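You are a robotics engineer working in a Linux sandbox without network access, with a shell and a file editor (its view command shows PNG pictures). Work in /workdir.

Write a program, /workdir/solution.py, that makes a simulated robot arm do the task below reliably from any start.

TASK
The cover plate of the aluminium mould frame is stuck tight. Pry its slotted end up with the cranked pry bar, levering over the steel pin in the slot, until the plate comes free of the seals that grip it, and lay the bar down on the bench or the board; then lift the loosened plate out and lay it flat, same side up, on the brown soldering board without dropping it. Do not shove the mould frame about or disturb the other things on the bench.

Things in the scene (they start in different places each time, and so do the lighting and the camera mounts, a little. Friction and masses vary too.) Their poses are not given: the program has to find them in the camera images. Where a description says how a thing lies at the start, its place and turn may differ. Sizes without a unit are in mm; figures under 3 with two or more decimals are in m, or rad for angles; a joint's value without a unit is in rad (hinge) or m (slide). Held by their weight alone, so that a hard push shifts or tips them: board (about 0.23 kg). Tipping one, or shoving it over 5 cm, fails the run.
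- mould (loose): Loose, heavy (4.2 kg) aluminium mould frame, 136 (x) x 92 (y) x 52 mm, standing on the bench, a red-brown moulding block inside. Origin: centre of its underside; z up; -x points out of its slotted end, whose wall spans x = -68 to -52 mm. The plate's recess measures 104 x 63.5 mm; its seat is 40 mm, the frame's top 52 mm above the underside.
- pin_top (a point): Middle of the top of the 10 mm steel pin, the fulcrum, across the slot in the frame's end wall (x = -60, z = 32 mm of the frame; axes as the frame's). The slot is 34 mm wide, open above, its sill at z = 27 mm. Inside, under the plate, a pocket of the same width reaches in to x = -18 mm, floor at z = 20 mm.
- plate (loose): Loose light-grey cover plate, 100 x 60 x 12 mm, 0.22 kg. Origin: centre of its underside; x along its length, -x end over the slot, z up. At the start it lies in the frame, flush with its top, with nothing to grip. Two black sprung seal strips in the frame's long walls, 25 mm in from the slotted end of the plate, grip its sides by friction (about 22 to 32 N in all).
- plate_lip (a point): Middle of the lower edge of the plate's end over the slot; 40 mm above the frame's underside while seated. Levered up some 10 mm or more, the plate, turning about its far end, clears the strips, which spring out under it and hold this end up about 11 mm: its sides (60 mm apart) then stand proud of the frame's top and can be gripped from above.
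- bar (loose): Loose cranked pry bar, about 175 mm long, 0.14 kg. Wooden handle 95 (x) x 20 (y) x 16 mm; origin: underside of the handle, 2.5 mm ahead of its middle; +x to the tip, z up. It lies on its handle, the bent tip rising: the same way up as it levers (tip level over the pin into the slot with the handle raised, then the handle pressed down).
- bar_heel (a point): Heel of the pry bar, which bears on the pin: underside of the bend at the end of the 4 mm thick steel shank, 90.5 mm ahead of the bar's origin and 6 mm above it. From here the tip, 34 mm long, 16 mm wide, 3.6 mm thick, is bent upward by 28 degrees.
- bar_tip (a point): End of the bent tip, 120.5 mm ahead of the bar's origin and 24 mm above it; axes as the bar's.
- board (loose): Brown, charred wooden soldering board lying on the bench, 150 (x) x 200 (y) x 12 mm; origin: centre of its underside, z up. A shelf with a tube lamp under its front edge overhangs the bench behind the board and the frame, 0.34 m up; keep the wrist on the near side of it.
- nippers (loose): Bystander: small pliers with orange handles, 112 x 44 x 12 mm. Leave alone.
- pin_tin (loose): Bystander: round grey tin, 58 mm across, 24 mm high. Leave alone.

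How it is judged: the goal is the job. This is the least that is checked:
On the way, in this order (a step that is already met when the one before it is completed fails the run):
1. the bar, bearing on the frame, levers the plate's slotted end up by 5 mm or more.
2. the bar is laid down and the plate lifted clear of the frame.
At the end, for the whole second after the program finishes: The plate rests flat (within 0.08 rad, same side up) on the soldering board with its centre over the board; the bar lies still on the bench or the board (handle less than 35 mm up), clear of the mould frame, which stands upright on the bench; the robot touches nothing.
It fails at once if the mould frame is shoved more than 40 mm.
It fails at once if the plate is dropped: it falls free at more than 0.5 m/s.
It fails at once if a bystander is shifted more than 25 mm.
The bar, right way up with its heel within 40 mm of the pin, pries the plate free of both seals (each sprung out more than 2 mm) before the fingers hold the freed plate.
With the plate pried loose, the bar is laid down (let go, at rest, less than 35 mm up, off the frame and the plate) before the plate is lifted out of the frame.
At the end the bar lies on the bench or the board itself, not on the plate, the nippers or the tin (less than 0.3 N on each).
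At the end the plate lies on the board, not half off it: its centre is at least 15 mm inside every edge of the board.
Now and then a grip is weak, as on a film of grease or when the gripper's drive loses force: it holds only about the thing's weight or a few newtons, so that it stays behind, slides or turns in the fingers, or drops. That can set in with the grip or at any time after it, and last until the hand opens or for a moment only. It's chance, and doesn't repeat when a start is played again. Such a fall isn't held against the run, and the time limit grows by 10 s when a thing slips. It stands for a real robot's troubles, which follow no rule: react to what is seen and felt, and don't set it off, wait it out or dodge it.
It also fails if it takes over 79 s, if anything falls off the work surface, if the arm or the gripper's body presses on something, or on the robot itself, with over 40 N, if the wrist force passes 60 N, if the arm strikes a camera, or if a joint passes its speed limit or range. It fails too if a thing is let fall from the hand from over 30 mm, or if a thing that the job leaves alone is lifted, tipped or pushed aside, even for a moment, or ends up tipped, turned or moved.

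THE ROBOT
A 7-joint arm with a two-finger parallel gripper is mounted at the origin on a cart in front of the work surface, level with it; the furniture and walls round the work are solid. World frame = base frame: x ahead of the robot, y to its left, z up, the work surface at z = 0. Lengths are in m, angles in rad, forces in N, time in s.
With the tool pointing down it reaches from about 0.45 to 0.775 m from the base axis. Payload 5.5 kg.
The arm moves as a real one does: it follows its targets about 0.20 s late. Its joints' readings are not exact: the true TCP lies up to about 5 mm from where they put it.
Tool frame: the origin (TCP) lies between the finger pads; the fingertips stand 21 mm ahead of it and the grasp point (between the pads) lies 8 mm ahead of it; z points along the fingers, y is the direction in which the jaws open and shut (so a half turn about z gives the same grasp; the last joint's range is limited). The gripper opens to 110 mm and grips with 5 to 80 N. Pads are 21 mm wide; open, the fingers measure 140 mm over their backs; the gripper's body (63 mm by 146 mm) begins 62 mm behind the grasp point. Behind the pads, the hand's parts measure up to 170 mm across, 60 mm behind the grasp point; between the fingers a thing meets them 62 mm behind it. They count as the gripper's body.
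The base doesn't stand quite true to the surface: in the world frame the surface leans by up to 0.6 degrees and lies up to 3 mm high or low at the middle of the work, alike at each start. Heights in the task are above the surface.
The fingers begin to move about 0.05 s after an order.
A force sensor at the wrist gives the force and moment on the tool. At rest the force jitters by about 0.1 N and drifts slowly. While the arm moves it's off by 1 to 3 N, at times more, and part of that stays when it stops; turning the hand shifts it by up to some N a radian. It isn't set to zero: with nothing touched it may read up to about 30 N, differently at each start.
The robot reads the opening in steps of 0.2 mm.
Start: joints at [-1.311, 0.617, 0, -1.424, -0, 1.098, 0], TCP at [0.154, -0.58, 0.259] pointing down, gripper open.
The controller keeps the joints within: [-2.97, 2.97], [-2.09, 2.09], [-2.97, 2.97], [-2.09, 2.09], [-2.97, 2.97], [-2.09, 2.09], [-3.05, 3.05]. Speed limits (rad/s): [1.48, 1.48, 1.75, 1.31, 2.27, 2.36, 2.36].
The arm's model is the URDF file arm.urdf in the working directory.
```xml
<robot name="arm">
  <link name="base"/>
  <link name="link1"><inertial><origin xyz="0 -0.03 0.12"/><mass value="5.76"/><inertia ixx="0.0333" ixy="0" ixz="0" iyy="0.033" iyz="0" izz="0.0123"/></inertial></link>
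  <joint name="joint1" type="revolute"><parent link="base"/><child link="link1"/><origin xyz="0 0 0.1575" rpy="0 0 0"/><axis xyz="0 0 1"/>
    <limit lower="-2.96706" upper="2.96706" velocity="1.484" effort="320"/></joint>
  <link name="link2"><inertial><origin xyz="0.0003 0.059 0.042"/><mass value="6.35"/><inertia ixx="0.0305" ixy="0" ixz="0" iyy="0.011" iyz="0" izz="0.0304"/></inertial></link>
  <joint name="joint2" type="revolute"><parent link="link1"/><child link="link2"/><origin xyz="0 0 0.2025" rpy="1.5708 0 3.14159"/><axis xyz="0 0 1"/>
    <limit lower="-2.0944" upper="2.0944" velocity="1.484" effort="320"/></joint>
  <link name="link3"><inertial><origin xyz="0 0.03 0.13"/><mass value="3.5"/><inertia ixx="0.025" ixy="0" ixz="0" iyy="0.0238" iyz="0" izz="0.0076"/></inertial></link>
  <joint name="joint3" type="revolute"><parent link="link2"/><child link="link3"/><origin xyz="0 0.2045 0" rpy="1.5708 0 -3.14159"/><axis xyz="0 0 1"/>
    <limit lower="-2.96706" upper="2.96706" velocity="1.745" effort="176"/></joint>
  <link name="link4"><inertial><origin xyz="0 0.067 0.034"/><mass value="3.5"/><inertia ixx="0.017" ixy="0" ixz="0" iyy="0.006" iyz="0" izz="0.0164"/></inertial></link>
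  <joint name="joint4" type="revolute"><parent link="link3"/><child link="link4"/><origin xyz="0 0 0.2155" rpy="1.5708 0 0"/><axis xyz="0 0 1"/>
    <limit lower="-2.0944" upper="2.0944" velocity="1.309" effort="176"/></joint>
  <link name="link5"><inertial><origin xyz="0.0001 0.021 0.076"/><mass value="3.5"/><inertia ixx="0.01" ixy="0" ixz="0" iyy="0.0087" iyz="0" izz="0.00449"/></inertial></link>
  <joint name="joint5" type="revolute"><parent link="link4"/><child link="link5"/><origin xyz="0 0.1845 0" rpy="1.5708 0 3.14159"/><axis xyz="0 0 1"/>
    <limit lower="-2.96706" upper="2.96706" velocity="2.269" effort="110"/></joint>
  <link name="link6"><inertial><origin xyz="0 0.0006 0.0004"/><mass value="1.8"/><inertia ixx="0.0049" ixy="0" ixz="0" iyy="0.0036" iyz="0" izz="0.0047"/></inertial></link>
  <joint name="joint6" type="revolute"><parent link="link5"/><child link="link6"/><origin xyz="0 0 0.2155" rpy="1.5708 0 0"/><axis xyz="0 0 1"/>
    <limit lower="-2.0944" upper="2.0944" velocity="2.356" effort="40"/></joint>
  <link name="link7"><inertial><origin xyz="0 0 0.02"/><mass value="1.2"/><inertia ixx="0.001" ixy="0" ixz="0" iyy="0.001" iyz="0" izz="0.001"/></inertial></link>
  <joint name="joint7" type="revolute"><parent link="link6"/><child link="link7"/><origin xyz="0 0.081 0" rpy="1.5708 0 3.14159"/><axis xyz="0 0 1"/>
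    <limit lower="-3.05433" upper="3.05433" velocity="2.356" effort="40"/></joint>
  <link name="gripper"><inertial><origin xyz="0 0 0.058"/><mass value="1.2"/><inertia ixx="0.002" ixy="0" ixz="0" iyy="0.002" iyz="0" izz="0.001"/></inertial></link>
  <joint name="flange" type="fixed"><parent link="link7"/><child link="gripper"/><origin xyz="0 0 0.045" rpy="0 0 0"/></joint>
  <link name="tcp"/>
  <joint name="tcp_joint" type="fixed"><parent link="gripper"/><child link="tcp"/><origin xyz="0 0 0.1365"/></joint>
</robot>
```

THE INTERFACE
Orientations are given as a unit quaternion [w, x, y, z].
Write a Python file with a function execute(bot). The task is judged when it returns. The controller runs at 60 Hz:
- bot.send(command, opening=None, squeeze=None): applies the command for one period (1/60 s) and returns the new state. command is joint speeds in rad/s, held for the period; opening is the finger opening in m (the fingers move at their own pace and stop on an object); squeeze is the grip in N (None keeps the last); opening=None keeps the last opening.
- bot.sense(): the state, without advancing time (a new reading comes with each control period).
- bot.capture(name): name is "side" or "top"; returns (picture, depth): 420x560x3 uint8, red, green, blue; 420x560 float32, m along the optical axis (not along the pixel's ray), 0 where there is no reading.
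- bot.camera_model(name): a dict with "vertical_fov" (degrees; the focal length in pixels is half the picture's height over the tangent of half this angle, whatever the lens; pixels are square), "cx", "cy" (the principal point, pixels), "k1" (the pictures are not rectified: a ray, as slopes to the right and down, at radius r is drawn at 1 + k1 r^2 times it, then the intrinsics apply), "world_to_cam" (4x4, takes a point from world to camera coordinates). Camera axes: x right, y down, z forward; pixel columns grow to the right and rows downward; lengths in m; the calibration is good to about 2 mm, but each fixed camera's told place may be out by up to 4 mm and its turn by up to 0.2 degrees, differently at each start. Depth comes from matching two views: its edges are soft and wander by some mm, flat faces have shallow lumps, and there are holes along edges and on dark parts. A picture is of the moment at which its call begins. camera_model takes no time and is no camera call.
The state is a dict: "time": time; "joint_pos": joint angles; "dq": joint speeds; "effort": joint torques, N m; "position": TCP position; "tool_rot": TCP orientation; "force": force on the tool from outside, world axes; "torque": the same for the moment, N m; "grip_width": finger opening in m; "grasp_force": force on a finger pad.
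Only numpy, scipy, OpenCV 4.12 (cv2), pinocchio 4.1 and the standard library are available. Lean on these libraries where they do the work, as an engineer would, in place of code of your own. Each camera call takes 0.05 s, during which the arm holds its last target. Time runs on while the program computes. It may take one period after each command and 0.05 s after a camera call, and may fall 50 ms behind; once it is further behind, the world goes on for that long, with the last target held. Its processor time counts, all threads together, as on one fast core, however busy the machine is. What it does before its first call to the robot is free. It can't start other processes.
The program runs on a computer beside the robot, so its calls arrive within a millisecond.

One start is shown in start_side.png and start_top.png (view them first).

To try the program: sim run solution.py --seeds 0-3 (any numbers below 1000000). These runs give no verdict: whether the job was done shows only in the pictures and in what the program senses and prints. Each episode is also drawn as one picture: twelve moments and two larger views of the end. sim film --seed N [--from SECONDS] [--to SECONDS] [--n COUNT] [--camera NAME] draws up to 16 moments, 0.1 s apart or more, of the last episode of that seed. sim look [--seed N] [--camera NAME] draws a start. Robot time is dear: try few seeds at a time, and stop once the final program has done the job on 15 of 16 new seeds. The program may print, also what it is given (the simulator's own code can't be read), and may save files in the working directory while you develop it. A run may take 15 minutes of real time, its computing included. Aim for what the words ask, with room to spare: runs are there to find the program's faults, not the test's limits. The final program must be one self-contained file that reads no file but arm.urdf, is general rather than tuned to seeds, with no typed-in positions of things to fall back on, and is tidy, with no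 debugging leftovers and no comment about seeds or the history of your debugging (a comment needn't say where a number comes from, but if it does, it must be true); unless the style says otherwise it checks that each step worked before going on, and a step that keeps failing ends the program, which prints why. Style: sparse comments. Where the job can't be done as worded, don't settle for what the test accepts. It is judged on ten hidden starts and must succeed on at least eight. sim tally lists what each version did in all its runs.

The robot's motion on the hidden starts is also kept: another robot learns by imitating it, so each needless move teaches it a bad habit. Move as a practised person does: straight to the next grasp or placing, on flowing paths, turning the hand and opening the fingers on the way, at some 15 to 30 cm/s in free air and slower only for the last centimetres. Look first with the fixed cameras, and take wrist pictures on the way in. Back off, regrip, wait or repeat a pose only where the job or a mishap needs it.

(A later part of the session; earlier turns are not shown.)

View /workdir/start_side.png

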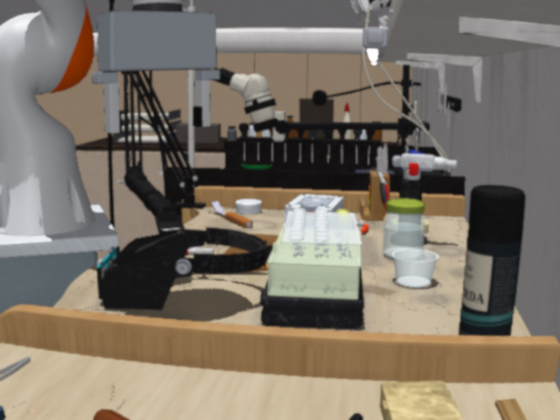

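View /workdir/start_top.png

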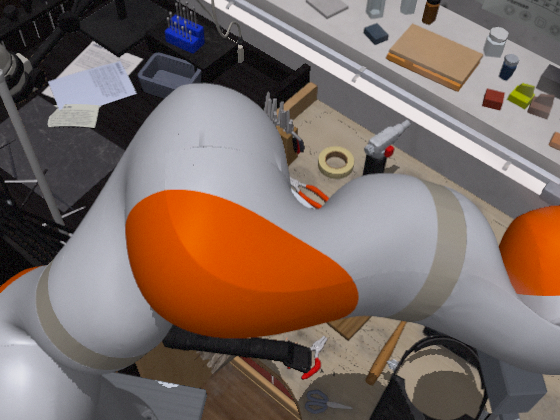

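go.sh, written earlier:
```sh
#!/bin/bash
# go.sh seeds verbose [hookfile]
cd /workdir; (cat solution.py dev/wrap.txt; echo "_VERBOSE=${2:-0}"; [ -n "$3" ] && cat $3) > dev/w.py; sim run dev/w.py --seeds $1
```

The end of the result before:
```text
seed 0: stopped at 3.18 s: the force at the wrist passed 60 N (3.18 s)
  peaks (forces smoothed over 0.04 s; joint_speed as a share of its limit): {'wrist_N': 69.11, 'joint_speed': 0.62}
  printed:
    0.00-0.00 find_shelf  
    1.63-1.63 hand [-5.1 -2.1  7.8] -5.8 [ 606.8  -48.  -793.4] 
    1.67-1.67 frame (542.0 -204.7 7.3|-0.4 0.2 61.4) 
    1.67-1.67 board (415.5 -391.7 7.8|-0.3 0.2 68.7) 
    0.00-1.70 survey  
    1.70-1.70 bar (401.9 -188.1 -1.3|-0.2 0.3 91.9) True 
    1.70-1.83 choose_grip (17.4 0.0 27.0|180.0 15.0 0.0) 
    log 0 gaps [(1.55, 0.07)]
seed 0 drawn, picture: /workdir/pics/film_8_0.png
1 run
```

```bash
cd /workdir; sed -i 's/spots = camera.on_plane(pixels, self.bench \* shift(z=0.008))$/spots = camera.on_plane(pixels, self.bench * shift(z=0.008)) + 0.008 * UP/' solution.py; grep -n "0.008 \* UP" solution.py; cat > dev/a7.py <<'E'
import sys;sys.path.insert(0,'/workdir')
from solution import *
import pickle
np.set_printoptions(precision=2,suppress=True,linewidth=200)
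class B:
    def __init__(s,d):s.d=d
    def sense(s):return s.d['tops'][2][0]
    def camera_model(s,n):return s.d['tops'][0][1][0]
    def capture(s,n):return s.d['tops'][0][1][1:]
for k in range(4):
    d=pickle.load(open(f'dev/s{k}.pkl','rb'));j=Job(B(d));j.find_shelf();n=j.shelf[:,:2]@[.86,-.51];print('shelf',len(n),np.percentile(n,[0,1,5]),j.shelf.min(0),j.shelf.max(0))
    v=View(j.camera,*d['tops'][2][1][1:]);j.frame=v.frame();bar,_=v.bar();arm=j.arm
    print(j.frame.translation,heading(j.frame)/DEG,[(np.round(b.translation*1e3,1),round(heading(b)/DEG,1)) for b in [View(j.camera,*d['tops'][i][1][1:]).bar()[0] for i in(2,3,4,5)]])
    for lean in (-20,-10,0,10,15):
        grip = shift(BAR_GRIP_X, 0, 0.005) * turn("y", lean*DEG) * shift(z=FINGERTIP) * DOWN
        q=arm.ik(LOOKOUT,arm.q);o=[]
        for st in [bar, j.in_slot(7 * DEG, 0.05, 0.002), j.in_slot(7 * DEG, 0.015, 0.002), j.in_slot(-33 * DEG, 0, 0)]:
            try:q=arm.ik(st*grip,q);o.append(np.append(q[3:6],np.linalg.norm(j.shelf - arm.data.oMi[6].translation, axis=1).min()))
            except Trouble:o.append(None)
        print(lean,*o)
E
python3 dev/a7.py
```

```text
296:            spots = camera.on_plane(pixels, self.bench * shift(z=0.008)) + 0.008 * UP
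shelf 2131 [0.65 0.67 0.68] [ 0.39 -0.64  0.33] [ 0.75 -0.06  0.41]
[ 0.54 -0.2   0.01] 61.44243629428648 [(array([ 397.4, -189.9,    6.5]), np.float64(92.0)), (array([ 397.5, -189.8,    6.2]), np.float64(92.0)), (array([ 398. , -189.8,    6.1]), np.float64(92.2)), (array([ 398.1, -189.4,    5.8]), np.float64(92.3))]
-20 [-1.86  0.44  0.7   0.21] [-1.6  -0.38  0.78  0.1 ] [-1.6  -0.38  0.79  0.1 ] [-1.49  0.54  0.9   0.12]
-10 [-1.95  0.3   0.52  0.23] [-1.6  -0.61  0.84  0.11] [-1.59 -0.59  0.86  0.11] [-1.54  0.37  0.77  0.11]
0 [-2.02 -0.01  0.37  0.25] [-1.58 -0.79  0.94  0.11] [-1.56 -0.76  0.97  0.11] [-1.57  0.13  0.69  0.11]
10 [-2.07 -0.58  0.31  0.28] [-1.55 -0.92  1.07  0.12] [-1.52 -0.88  1.1   0.13] [-1.59 -0.15  0.66  0.11]
15 None [-1.53 -0.98  1.14  0.14] [-1.5  -0.94  1.17  0.13] [-1.59 -0.29  0.67  0.11]
shelf 2020 [0.64 0.67 0.67] [ 0.38 -0.66  0.33] [ 0.73 -0.11  0.41]
[ 0.52 -0.14  0.  ] 69.95876248710424 [(array([ 385.3, -216. ,    2.2]), np.float64(94.0)), (array([ 385.3, -215.4,    2.1]), np.float64(93.5)), (array([ 385.2, -215.3,    1.6]), np.float64(93.7)), (array([ 385.2, -215.8,    1.5]), np.float64(93.7))]
-20 [-1.84  0.4   0.72  0.2 ] [-1.73 -0.42  0.68  0.14] [-1.74 -0.42  0.69  0.15] [-1.59  0.55  0.86  0.13]
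-10 [-1.93  0.28  0.53  0.22] [-1.74 -0.67  0.75  0.15] [-1.74 -0.66  0.77  0.15] [-1.65  0.38  0.72  0.13]
0 [-2.02  0.    0.36  0.24] [-1.73 -0.87  0.85  0.16] [-1.72 -0.83  0.88  0.16] [-1.69  0.15  0.62  0.14]
10 [-2.08 -0.62  0.27  0.27] [-1.71 -1.    0.98  0.17] [-1.69 -0.96  1.02  0.18] [-1.72 -0.16  0.57  0.14]
15 None [-1.69 -1.05  1.06  0.18] [-1.67 -1.    1.09  0.19] [-1.73 -0.32  0.58  0.15]
shelf 1995 [0.64 0.67 0.67] [ 0.37 -0.66  0.33] [ 0.75 -0.08  0.41]
[ 0.51 -0.19  0.01] 13.936194599689564 [(array([ 383.1, -188. ,    7.7]), np.float64(81.9)), (array([ 383.2, -188. ,    7.5]), np.float64(81.9)), (array([ 383.7, -187.7,    6.7]), np.float64(81.9)), (array([ 383.6, -187.7,    7. ]), np.float64(81.9))]
-20 [-1.94  0.54  0.63  0.23] [-1.96 -0.25  0.77  0.21] [-1.88 -0.22  0.81  0.19] None
-10 [-2.    0.37  0.46  0.24] [-1.85 -0.32  0.96  0.18] [-1.77 -0.29  1.01  0.16] None
0 [-2.05 -0.    0.34  0.26] [-1.74 -0.37  1.14  0.16] [-1.65 -0.34  1.2   0.14] None
10 [-2.08 -0.56  0.33  0.28] [-1.63 -0.4   1.33  0.14] [-1.52 -0.38  1.38  0.12] [-1.99 -0.12  0.49  0.23]
15 None [-1.57 -0.42  1.41  0.14] [-1.46 -0.4   1.47  0.12] [-1.93 -0.2   0.6   0.21]
shelf 2111 [0.65 0.67 0.68] [ 0.38 -0.65  0.33] [ 0.75 -0.07  0.41]
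[ 0.53 -0.16  0.01] 45.57877436366989 [(array([ 392. , -217.6,    5.1]), np.float64(93.8)), (array([ 392.2, -217.4,    4.6]), np.float64(93.7)), (array([ 392. , -217.5,    4.8]), np.float64(93.7)), (array([ 392.1, -217.5,    4.6]), np.float64(93.6))]
-20 [-1.82  0.39  0.73  0.2 ] [-1.79 -0.37  0.76  0.16] [-1.75 -0.36  0.79  0.15] [-1.85  0.81  0.62  0.21]
-10 [-1.91  0.26  0.54  0.22] [-1.74 -0.53  0.89  0.15] [-1.69 -0.5   0.93  0.14] [-1.85  0.53  0.53  0.2 ]
0 [-2.   -0.02  0.38  0.24] [-1.68 -0.64  1.04  0.14] [-1.62 -0.61  1.08  0.14] [-1.83  0.17  0.51  0.18]
10 [-2.06 -0.59  0.3   0.27] [-1.61 -0.73  1.19  0.15] [-1.54 -0.69  1.23  0.14] [-1.8  -0.17  0.57  0.17]
15 None [-1.57 -0.76  1.27  0.15] [-1.5  -0.72  1.31  0.15] [-1.77 -0.3   0.62  0.17]
```

```bash
cd /workdir; python3 - <<'E'
s=open('solution.py').read()
s=s.replace("shift(0.0025, 0, -0.008)","shift(0.001, 0, -0.008)")
s=s.replace('''        for lean in np.arange(-20, 16, 5) * DEG:
            grip = shift(BAR_GRIP_X, 0,''','''        for lean, ahead in grid(np.arange(-16, 17, 4) * DEG, (-0.012, 0, 0.012)):
            grip = shift(BAR_GRIP_X + ahead, 0,''')
s=s.replace('''0.2 * abs(lean)
            arm.coast(1)
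''','''2 * abs(lean) + 25 * abs(ahead)
''')
s=s.replace("(0.14 - shelf_gap) / 0.04","(0.13 - shelf_gap) / 0.03")
s=s.replace("pixels = max(blobs(abs(view.height - 0.37) < 0.04, 1), key=len)","pixels = max(blobs(cv2.erode(np.uint8(abs(view.height - 0.37) < 0.05), None), 1), key=len)")
open('solution.py','w').write(s)
E
dev/go.sh 0 1
cat > dev/pl.py <<'E'
import sys,pickle,numpy as np,cv2
from scipy.spatial.transform import Rotation as R
log,pics,ev=pickle.load(open(f'/workdir/dev/r{sys.argv[1]}.pkl','rb'))
t=np.array([l[1]['time'] for l in log]);g=lambda k:np.array([l[1][k] for l in log])
a,b=(float(sys.argv[2]),float(sys.argv[3])) if len(sys.argv)>2 else (0,t[-1])
fr=[e[3] for e in ev if e[2]=='frame'][0][:3,:3]
F=(g('force')-g('force')[:5].mean(0))@fr;M=(g('torque')-g('torque')[:5].mean(0))@fr;P=g('position')
v=np.linalg.norm(np.gradient(P,t,axis=0),axis=1)
rows=[('F',F),('M',M),('speed,z',np.c_[v,P[:,2]]),('width mm,grasp',np.c_[g('grip_width')*1e3,g('grasp_force')]),('cmd',np.array([l[0] for l in log]))]
W,H=1700,240;im=np.full((H*len(rows),W,3),255,np.uint8);k=(t>=a)&(t<=b);X=lambda x:50+(x-a)/(b-a)*(W-60)
cols=[(0,0,220),(0,160,0),(220,0,0),(0,160,200),(200,0,200),(160,160,0),(0,0,0)]
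for x in np.arange(np.ceil(a),b,1 if b-a>8 else .5):cv2.line(im,(int(X(x)),0),(int(X(x)),9999),(225,)*3);cv2.putText(im,'%g'%x,(int(X(x)),len(im)-3),0,.4,(0,0,0))
for i,(n,Y) in enumerate(rows):
    Y=Y[k];lo,hi=Y.min(),Y.max();y=lambda u:i*H+H-15-(u-lo)/(hi-lo+1e-9)*(H-30)
    st=10**np.floor(np.log10((hi-lo)/2));st*=2 if (hi-lo)/st>10 else 1
    for u in np.arange(np.ceil(lo/st)*st,hi,st):cv2.line(im,(50,int(y(u))),(W,int(y(u))),(225,)*3);cv2.putText(im,'%.3g'%round(u,5),(0,int(y(u))),0,.4,(0,0,0))
    for c in range(Y.shape[1]):cv2.polylines(im,[np.c_[X(t[k]),y(Y[:,c])].astype(np.int32)],False,cols[c],1,cv2.LINE_AA)
    cv2.putText(im,n,(60,i*H+30),0,.5,(0,0,0))
for i in range(1,len(log)):
    if log[i][2]!=log[i-1][2] and k[i]:cv2.putText(im,'|'+log[i][2],(int(X(t[i])),12),0,.45,(0,0,0))
cv2.imwrite('/workdir/dev/o.png',im)
E
python3 dev/pl.py 1
```

View /workdir/dev/o.png

View /workdir/pics/film_9_0.png

```text
seed 0: stopped at 3.25 s: the force at the wrist passed 60 N (3.25 s)
  peaks (forces smoothed over 0.04 s; joint_speed as a share of its limit): {'wrist_N': 61.82, 'joint_speed': 0.38}
  printed:
    0.00-0.00 find_shelf  
    1.63-1.63 hand [-5.1 -2.1  7.8] -5.8 [ 606.8  -48.  -793.4] 
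    1.67-1.67 frame (542.0 -204.7 7.3|-0.4 0.2 61.4) 
    1.67-1.67 board (415.5 -391.7 7.8|-0.3 0.2 68.7) 
    0.00-1.70 survey  
    1.70-1.70 bar (397.3 -190.1 6.7|-0.2 0.3 92.0) True 
    1.70-1.70 choose_grip (14.9 0.0 26.3|180.0 8.0 0.0) 
    log 1 gaps [(1.55, 0.07)]
seed 0 drawn, picture: /workdir/pics/film_9_0.png
1 run
```

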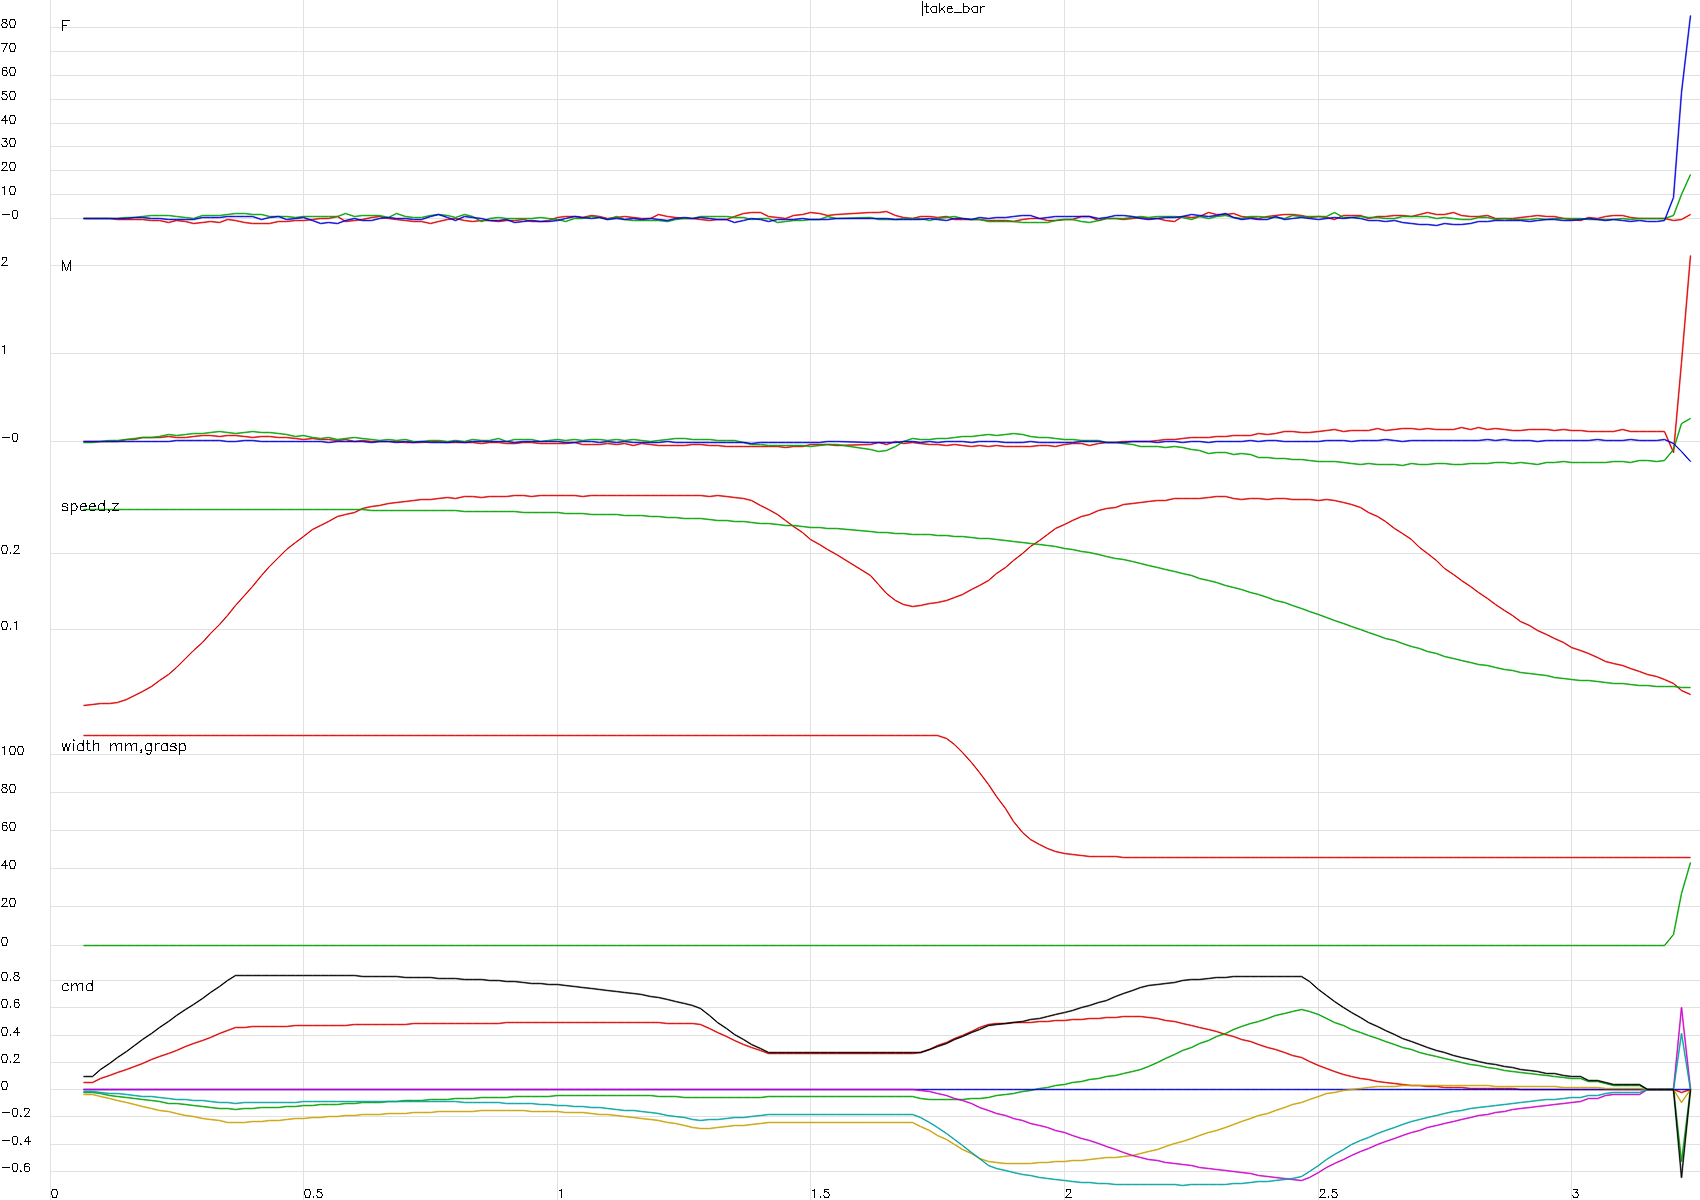

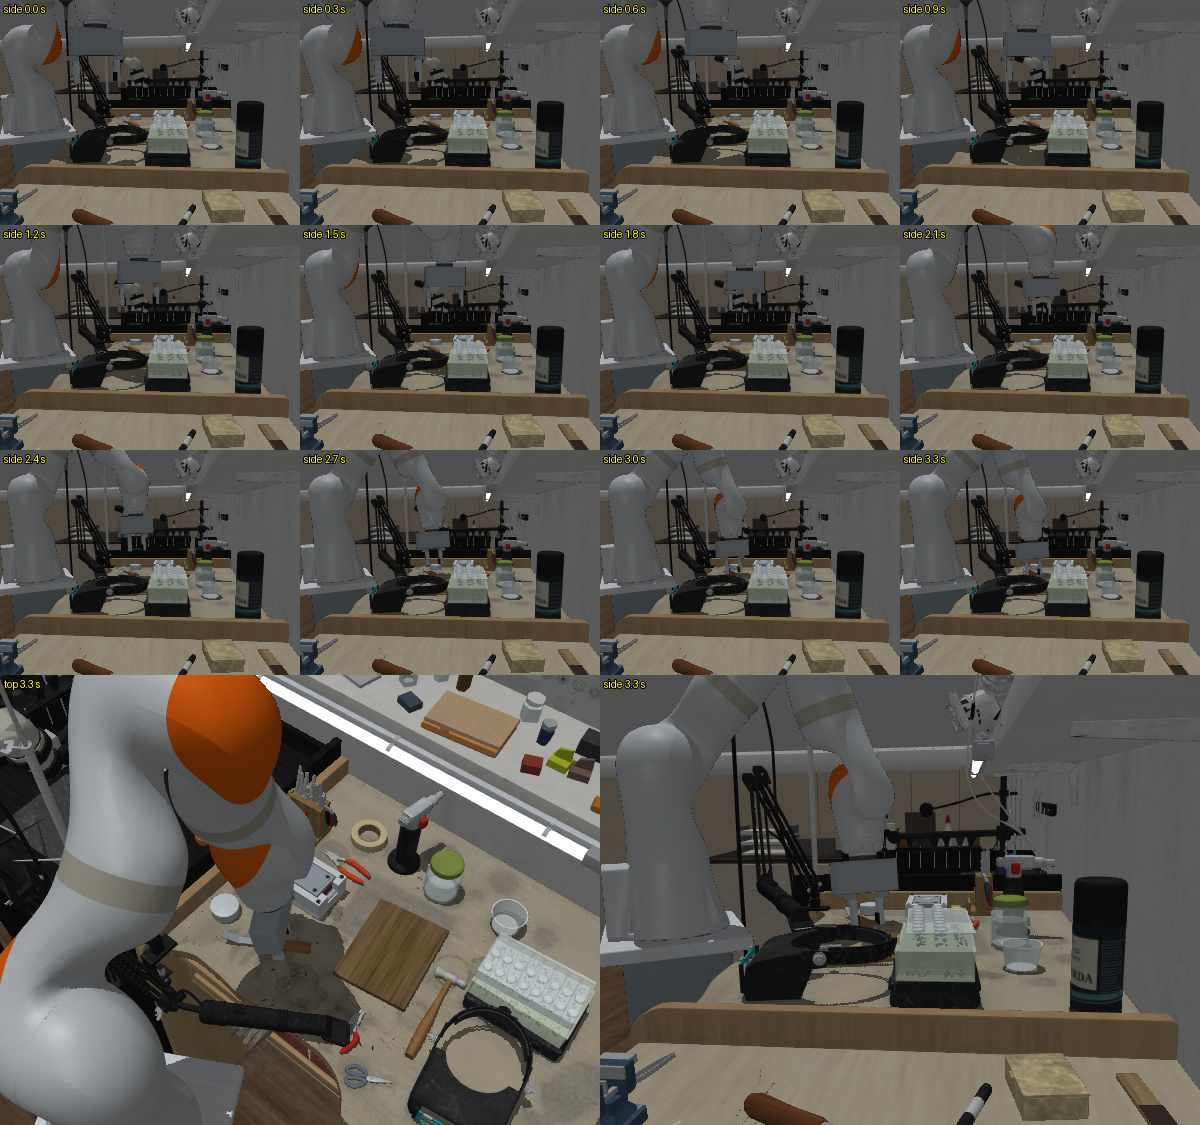

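```bash
cd /workdir; python3 - <<'E'
s=open('solution.py').read()
a=s.index("        error = np.zeros(3)\n        for reach");b=s.index("        along = np.median((self.points")
s=s[:a]+'''        error, sideways = np.zeros(3), 0.01 * pose_from(camera.origin, UP, sight).rotation[:, :2]
        for reach in (8, 3):
            found, clear = self.edges(points + error, normals, self.grey, reach)
            if np.linalg.eigvalsh(normals[clear].T @ normals[clear])[0] < 3:
                return None
            error = sideways @ least_squares(
                lambda step: ((camera.project(points + sideways @ step) - found) * normals).sum(1)[clear],
                np.zeros(2), loss="soft_l1", f_scale=0.3, max_nfev=15).x
'''+s[b:]
s=s.replace("(0.13 - shelf_gap) / 0.03","(0.12 - shelf_gap) / 0.03")
open('solution.py','w').write(s)
E
cat > dev/a8.py <<'E'
import sys;sys.path.insert(0,'/workdir')
from solution import *
import pickle
np.set_printoptions(precision=2,suppress=True,linewidth=200)
for f in sys.argv[1:]:
    d=pickle.load(open(f'dev/{f}.pkl','rb'))
    pics=[(s,*p['top']) for s,p in d[0]] if f[0]=='t' else d[1][1:]
    for s,m,c,dd in pics:
        v=View(Camera(m),c,dd);T=pin.SE3(pin.Quaternion(*s['tool_rot']).matrix(),s['position']);r=v.hand(T)
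        print(f,s['time'],r and (r[0]*1e3,round(r[1]*1e3,2),(r[0]+r[1]*r[2])*1e3))
E
python3 dev/a8.py t0 t1 r0 r1 && dev/go.sh 0 1 && python3 dev/pl.py 2
```

View /workdir/dev/o.png

```text
t0 2.2 (array([ 0.11, -2.54,  0.2 ]), np.float64(-5.99), array([-3.61, -2.32,  4.9 ]))
t0 4.1 (array([ 1.25, -2.65,  0.43]), np.float64(-6.43), array([-2.24, -3.44,  5.77]))
t0 5.4 (array([ 1.4 , -2.56,  0.51]), np.float64(-4.48), array([-0.95, -3.1 ,  4.29]))
t1 2.2 (array([ 0.7 , -1.87,  0.59]), np.float64(-7.64), array([-4.01, -1.74,  6.6 ]))
t1 4.1 (array([ 1.8 , -1.63,  0.87]), np.float64(-7.86), array([-2.39, -2.78,  7.41]))
t1 5.4 (array([ 2.  , -1.56,  0.96]), np.float64(-6.75), array([-1.47, -2.51,  6.66]))
r0 1.55 (array([ 0.13, -2.58,  0.26]), np.float64(-5.91), array([-3.46, -2.29,  4.95]))
r1 1.55 (array([ 0.13, -2.58,  0.26]), np.float64(-5.91), array([-3.46, -2.29,  4.95]))
seed 0: ran (21.83 s)
  peaks (forces smoothed over 0.04 s; joint_speed as a share of its limit): {'wrist_N': 14.81, 'joint_speed': 0.63}
  printed:
    0.00-0.00 find_shelf  
    1.63-1.63 hand [ 0.1 -2.6  0.3] -5.9 [ 606.8  -48.  -793.4] 
    1.67-1.67 frame (542.0 -204.7 7.3|-0.4 0.2 61.4) 
    1.67-1.67 board (415.5 -391.7 7.8|-0.3 0.2 68.7) 
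    0.00-1.70 survey  
    1.70-1.70 bar (397.3 -190.1 6.7|-0.2 0.3 92.0) True 
    1.70-1.70 choose_grip (12.0 0.0 25.0|180.0 -0.0 0.0) 
    3.72-3.72 hand [ 1.6 -1.1  0.8] 0.2 [ 523.7  119.  -843.5] 
    1.70-3.75 take_bar  
    7.12-7.63 touch_down True heel (-58.3 -0.0 32.9|-0.0 29.0 0.0)
    3.75-7.63 insert_bar  
    7.63-10.32 lever  
    10.32-13.37 lay_bar  
    15.05-15.73 touch_down True (-12.0 -0.0 74.8|-180.0 0.0 -0.0)
    13.37-15.95 take_plate  
    18.18-19.07 touch_down True plate (-0.1 -0.1 12.7|-0.0 0.0 -7.2)
    15.95-20.48 lay_plate  
    log 2 gaps [(1.55, 0.07), (3.63, 0.07)]
seed 0 drawn, picture: /workdir/pics/film_10_0.png
1 run
```

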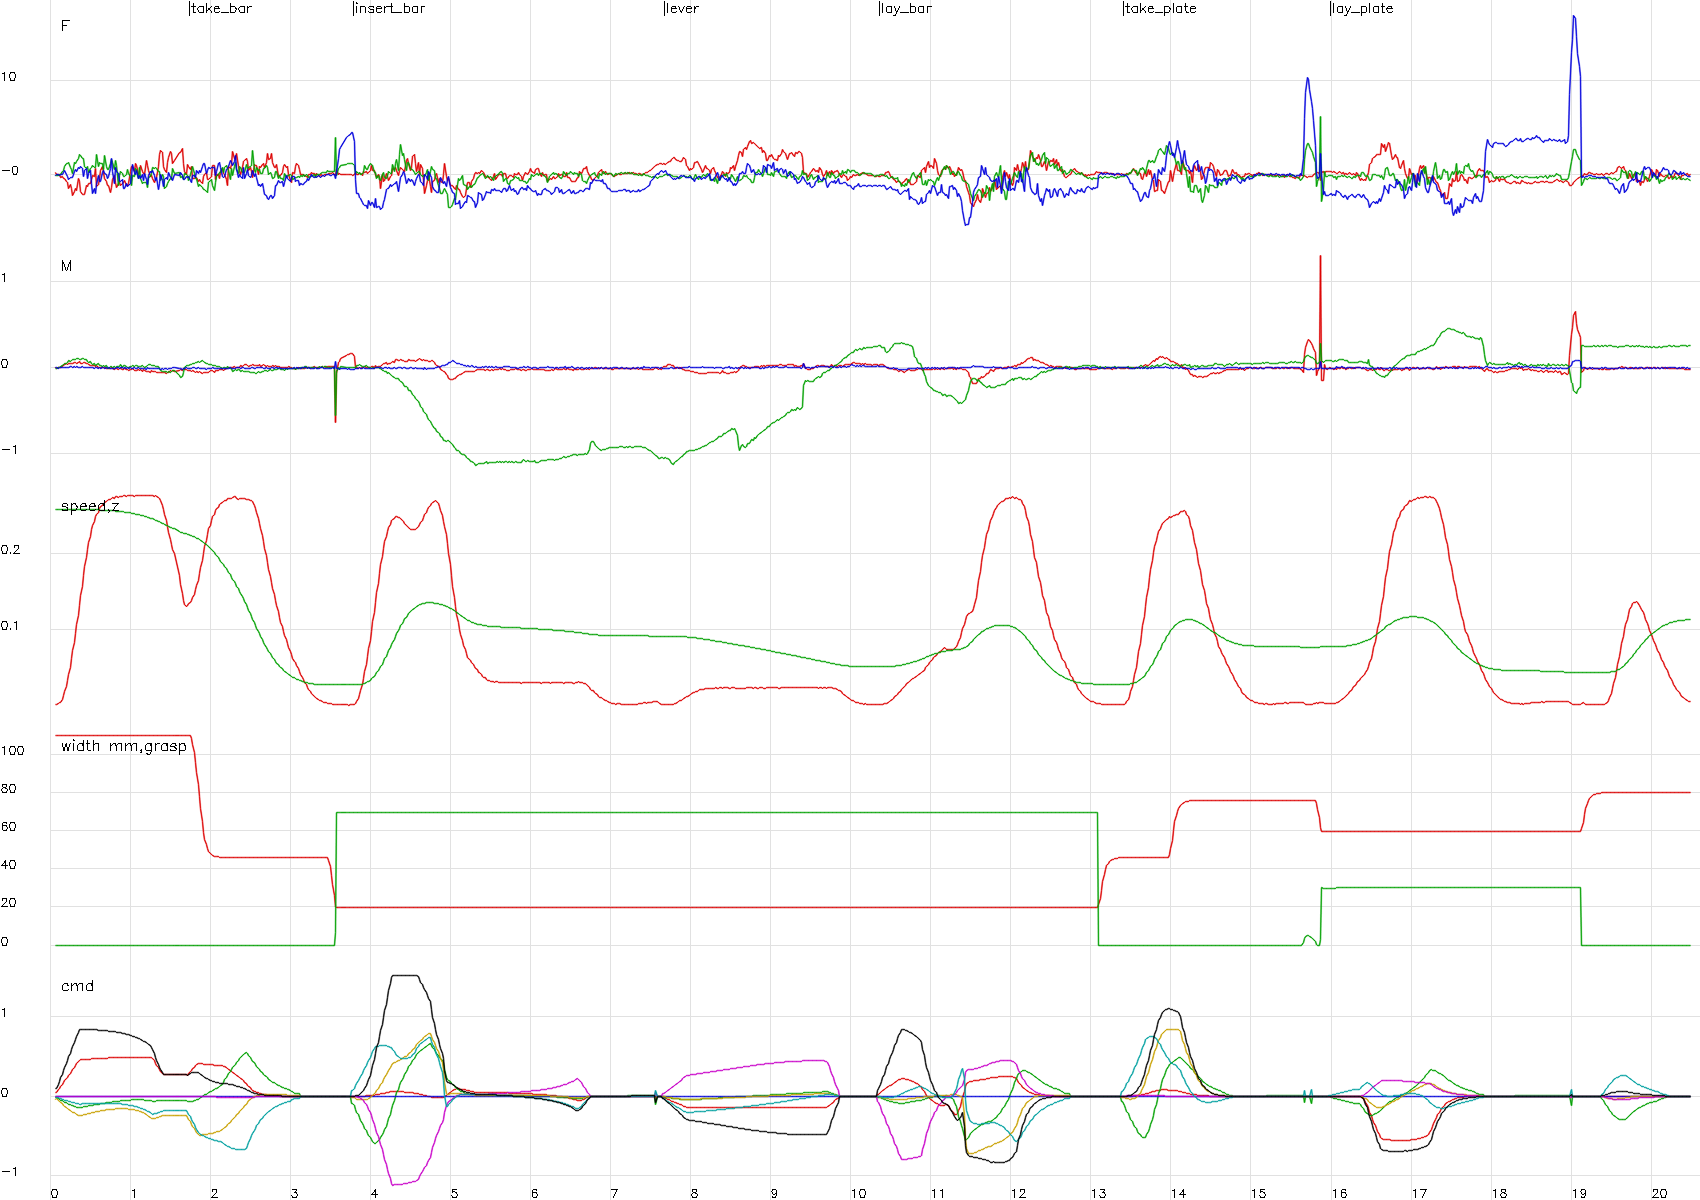

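```bash
cd /workdir; python3 dev/pl.py 2 6 11.5; sim film --seed 0 --from 6 --to 20.5 --n 16 --camera top;  sim film --seed 0 --from 7.5 --to 13.5 --n 4 --camera side
```

View /workdir/dev/o.png

View /workdir/pics/film_10_0.png

```text
picture: /workdir/pics/part_0_0.png
picture: /workdir/pics/part_1_0.png
```

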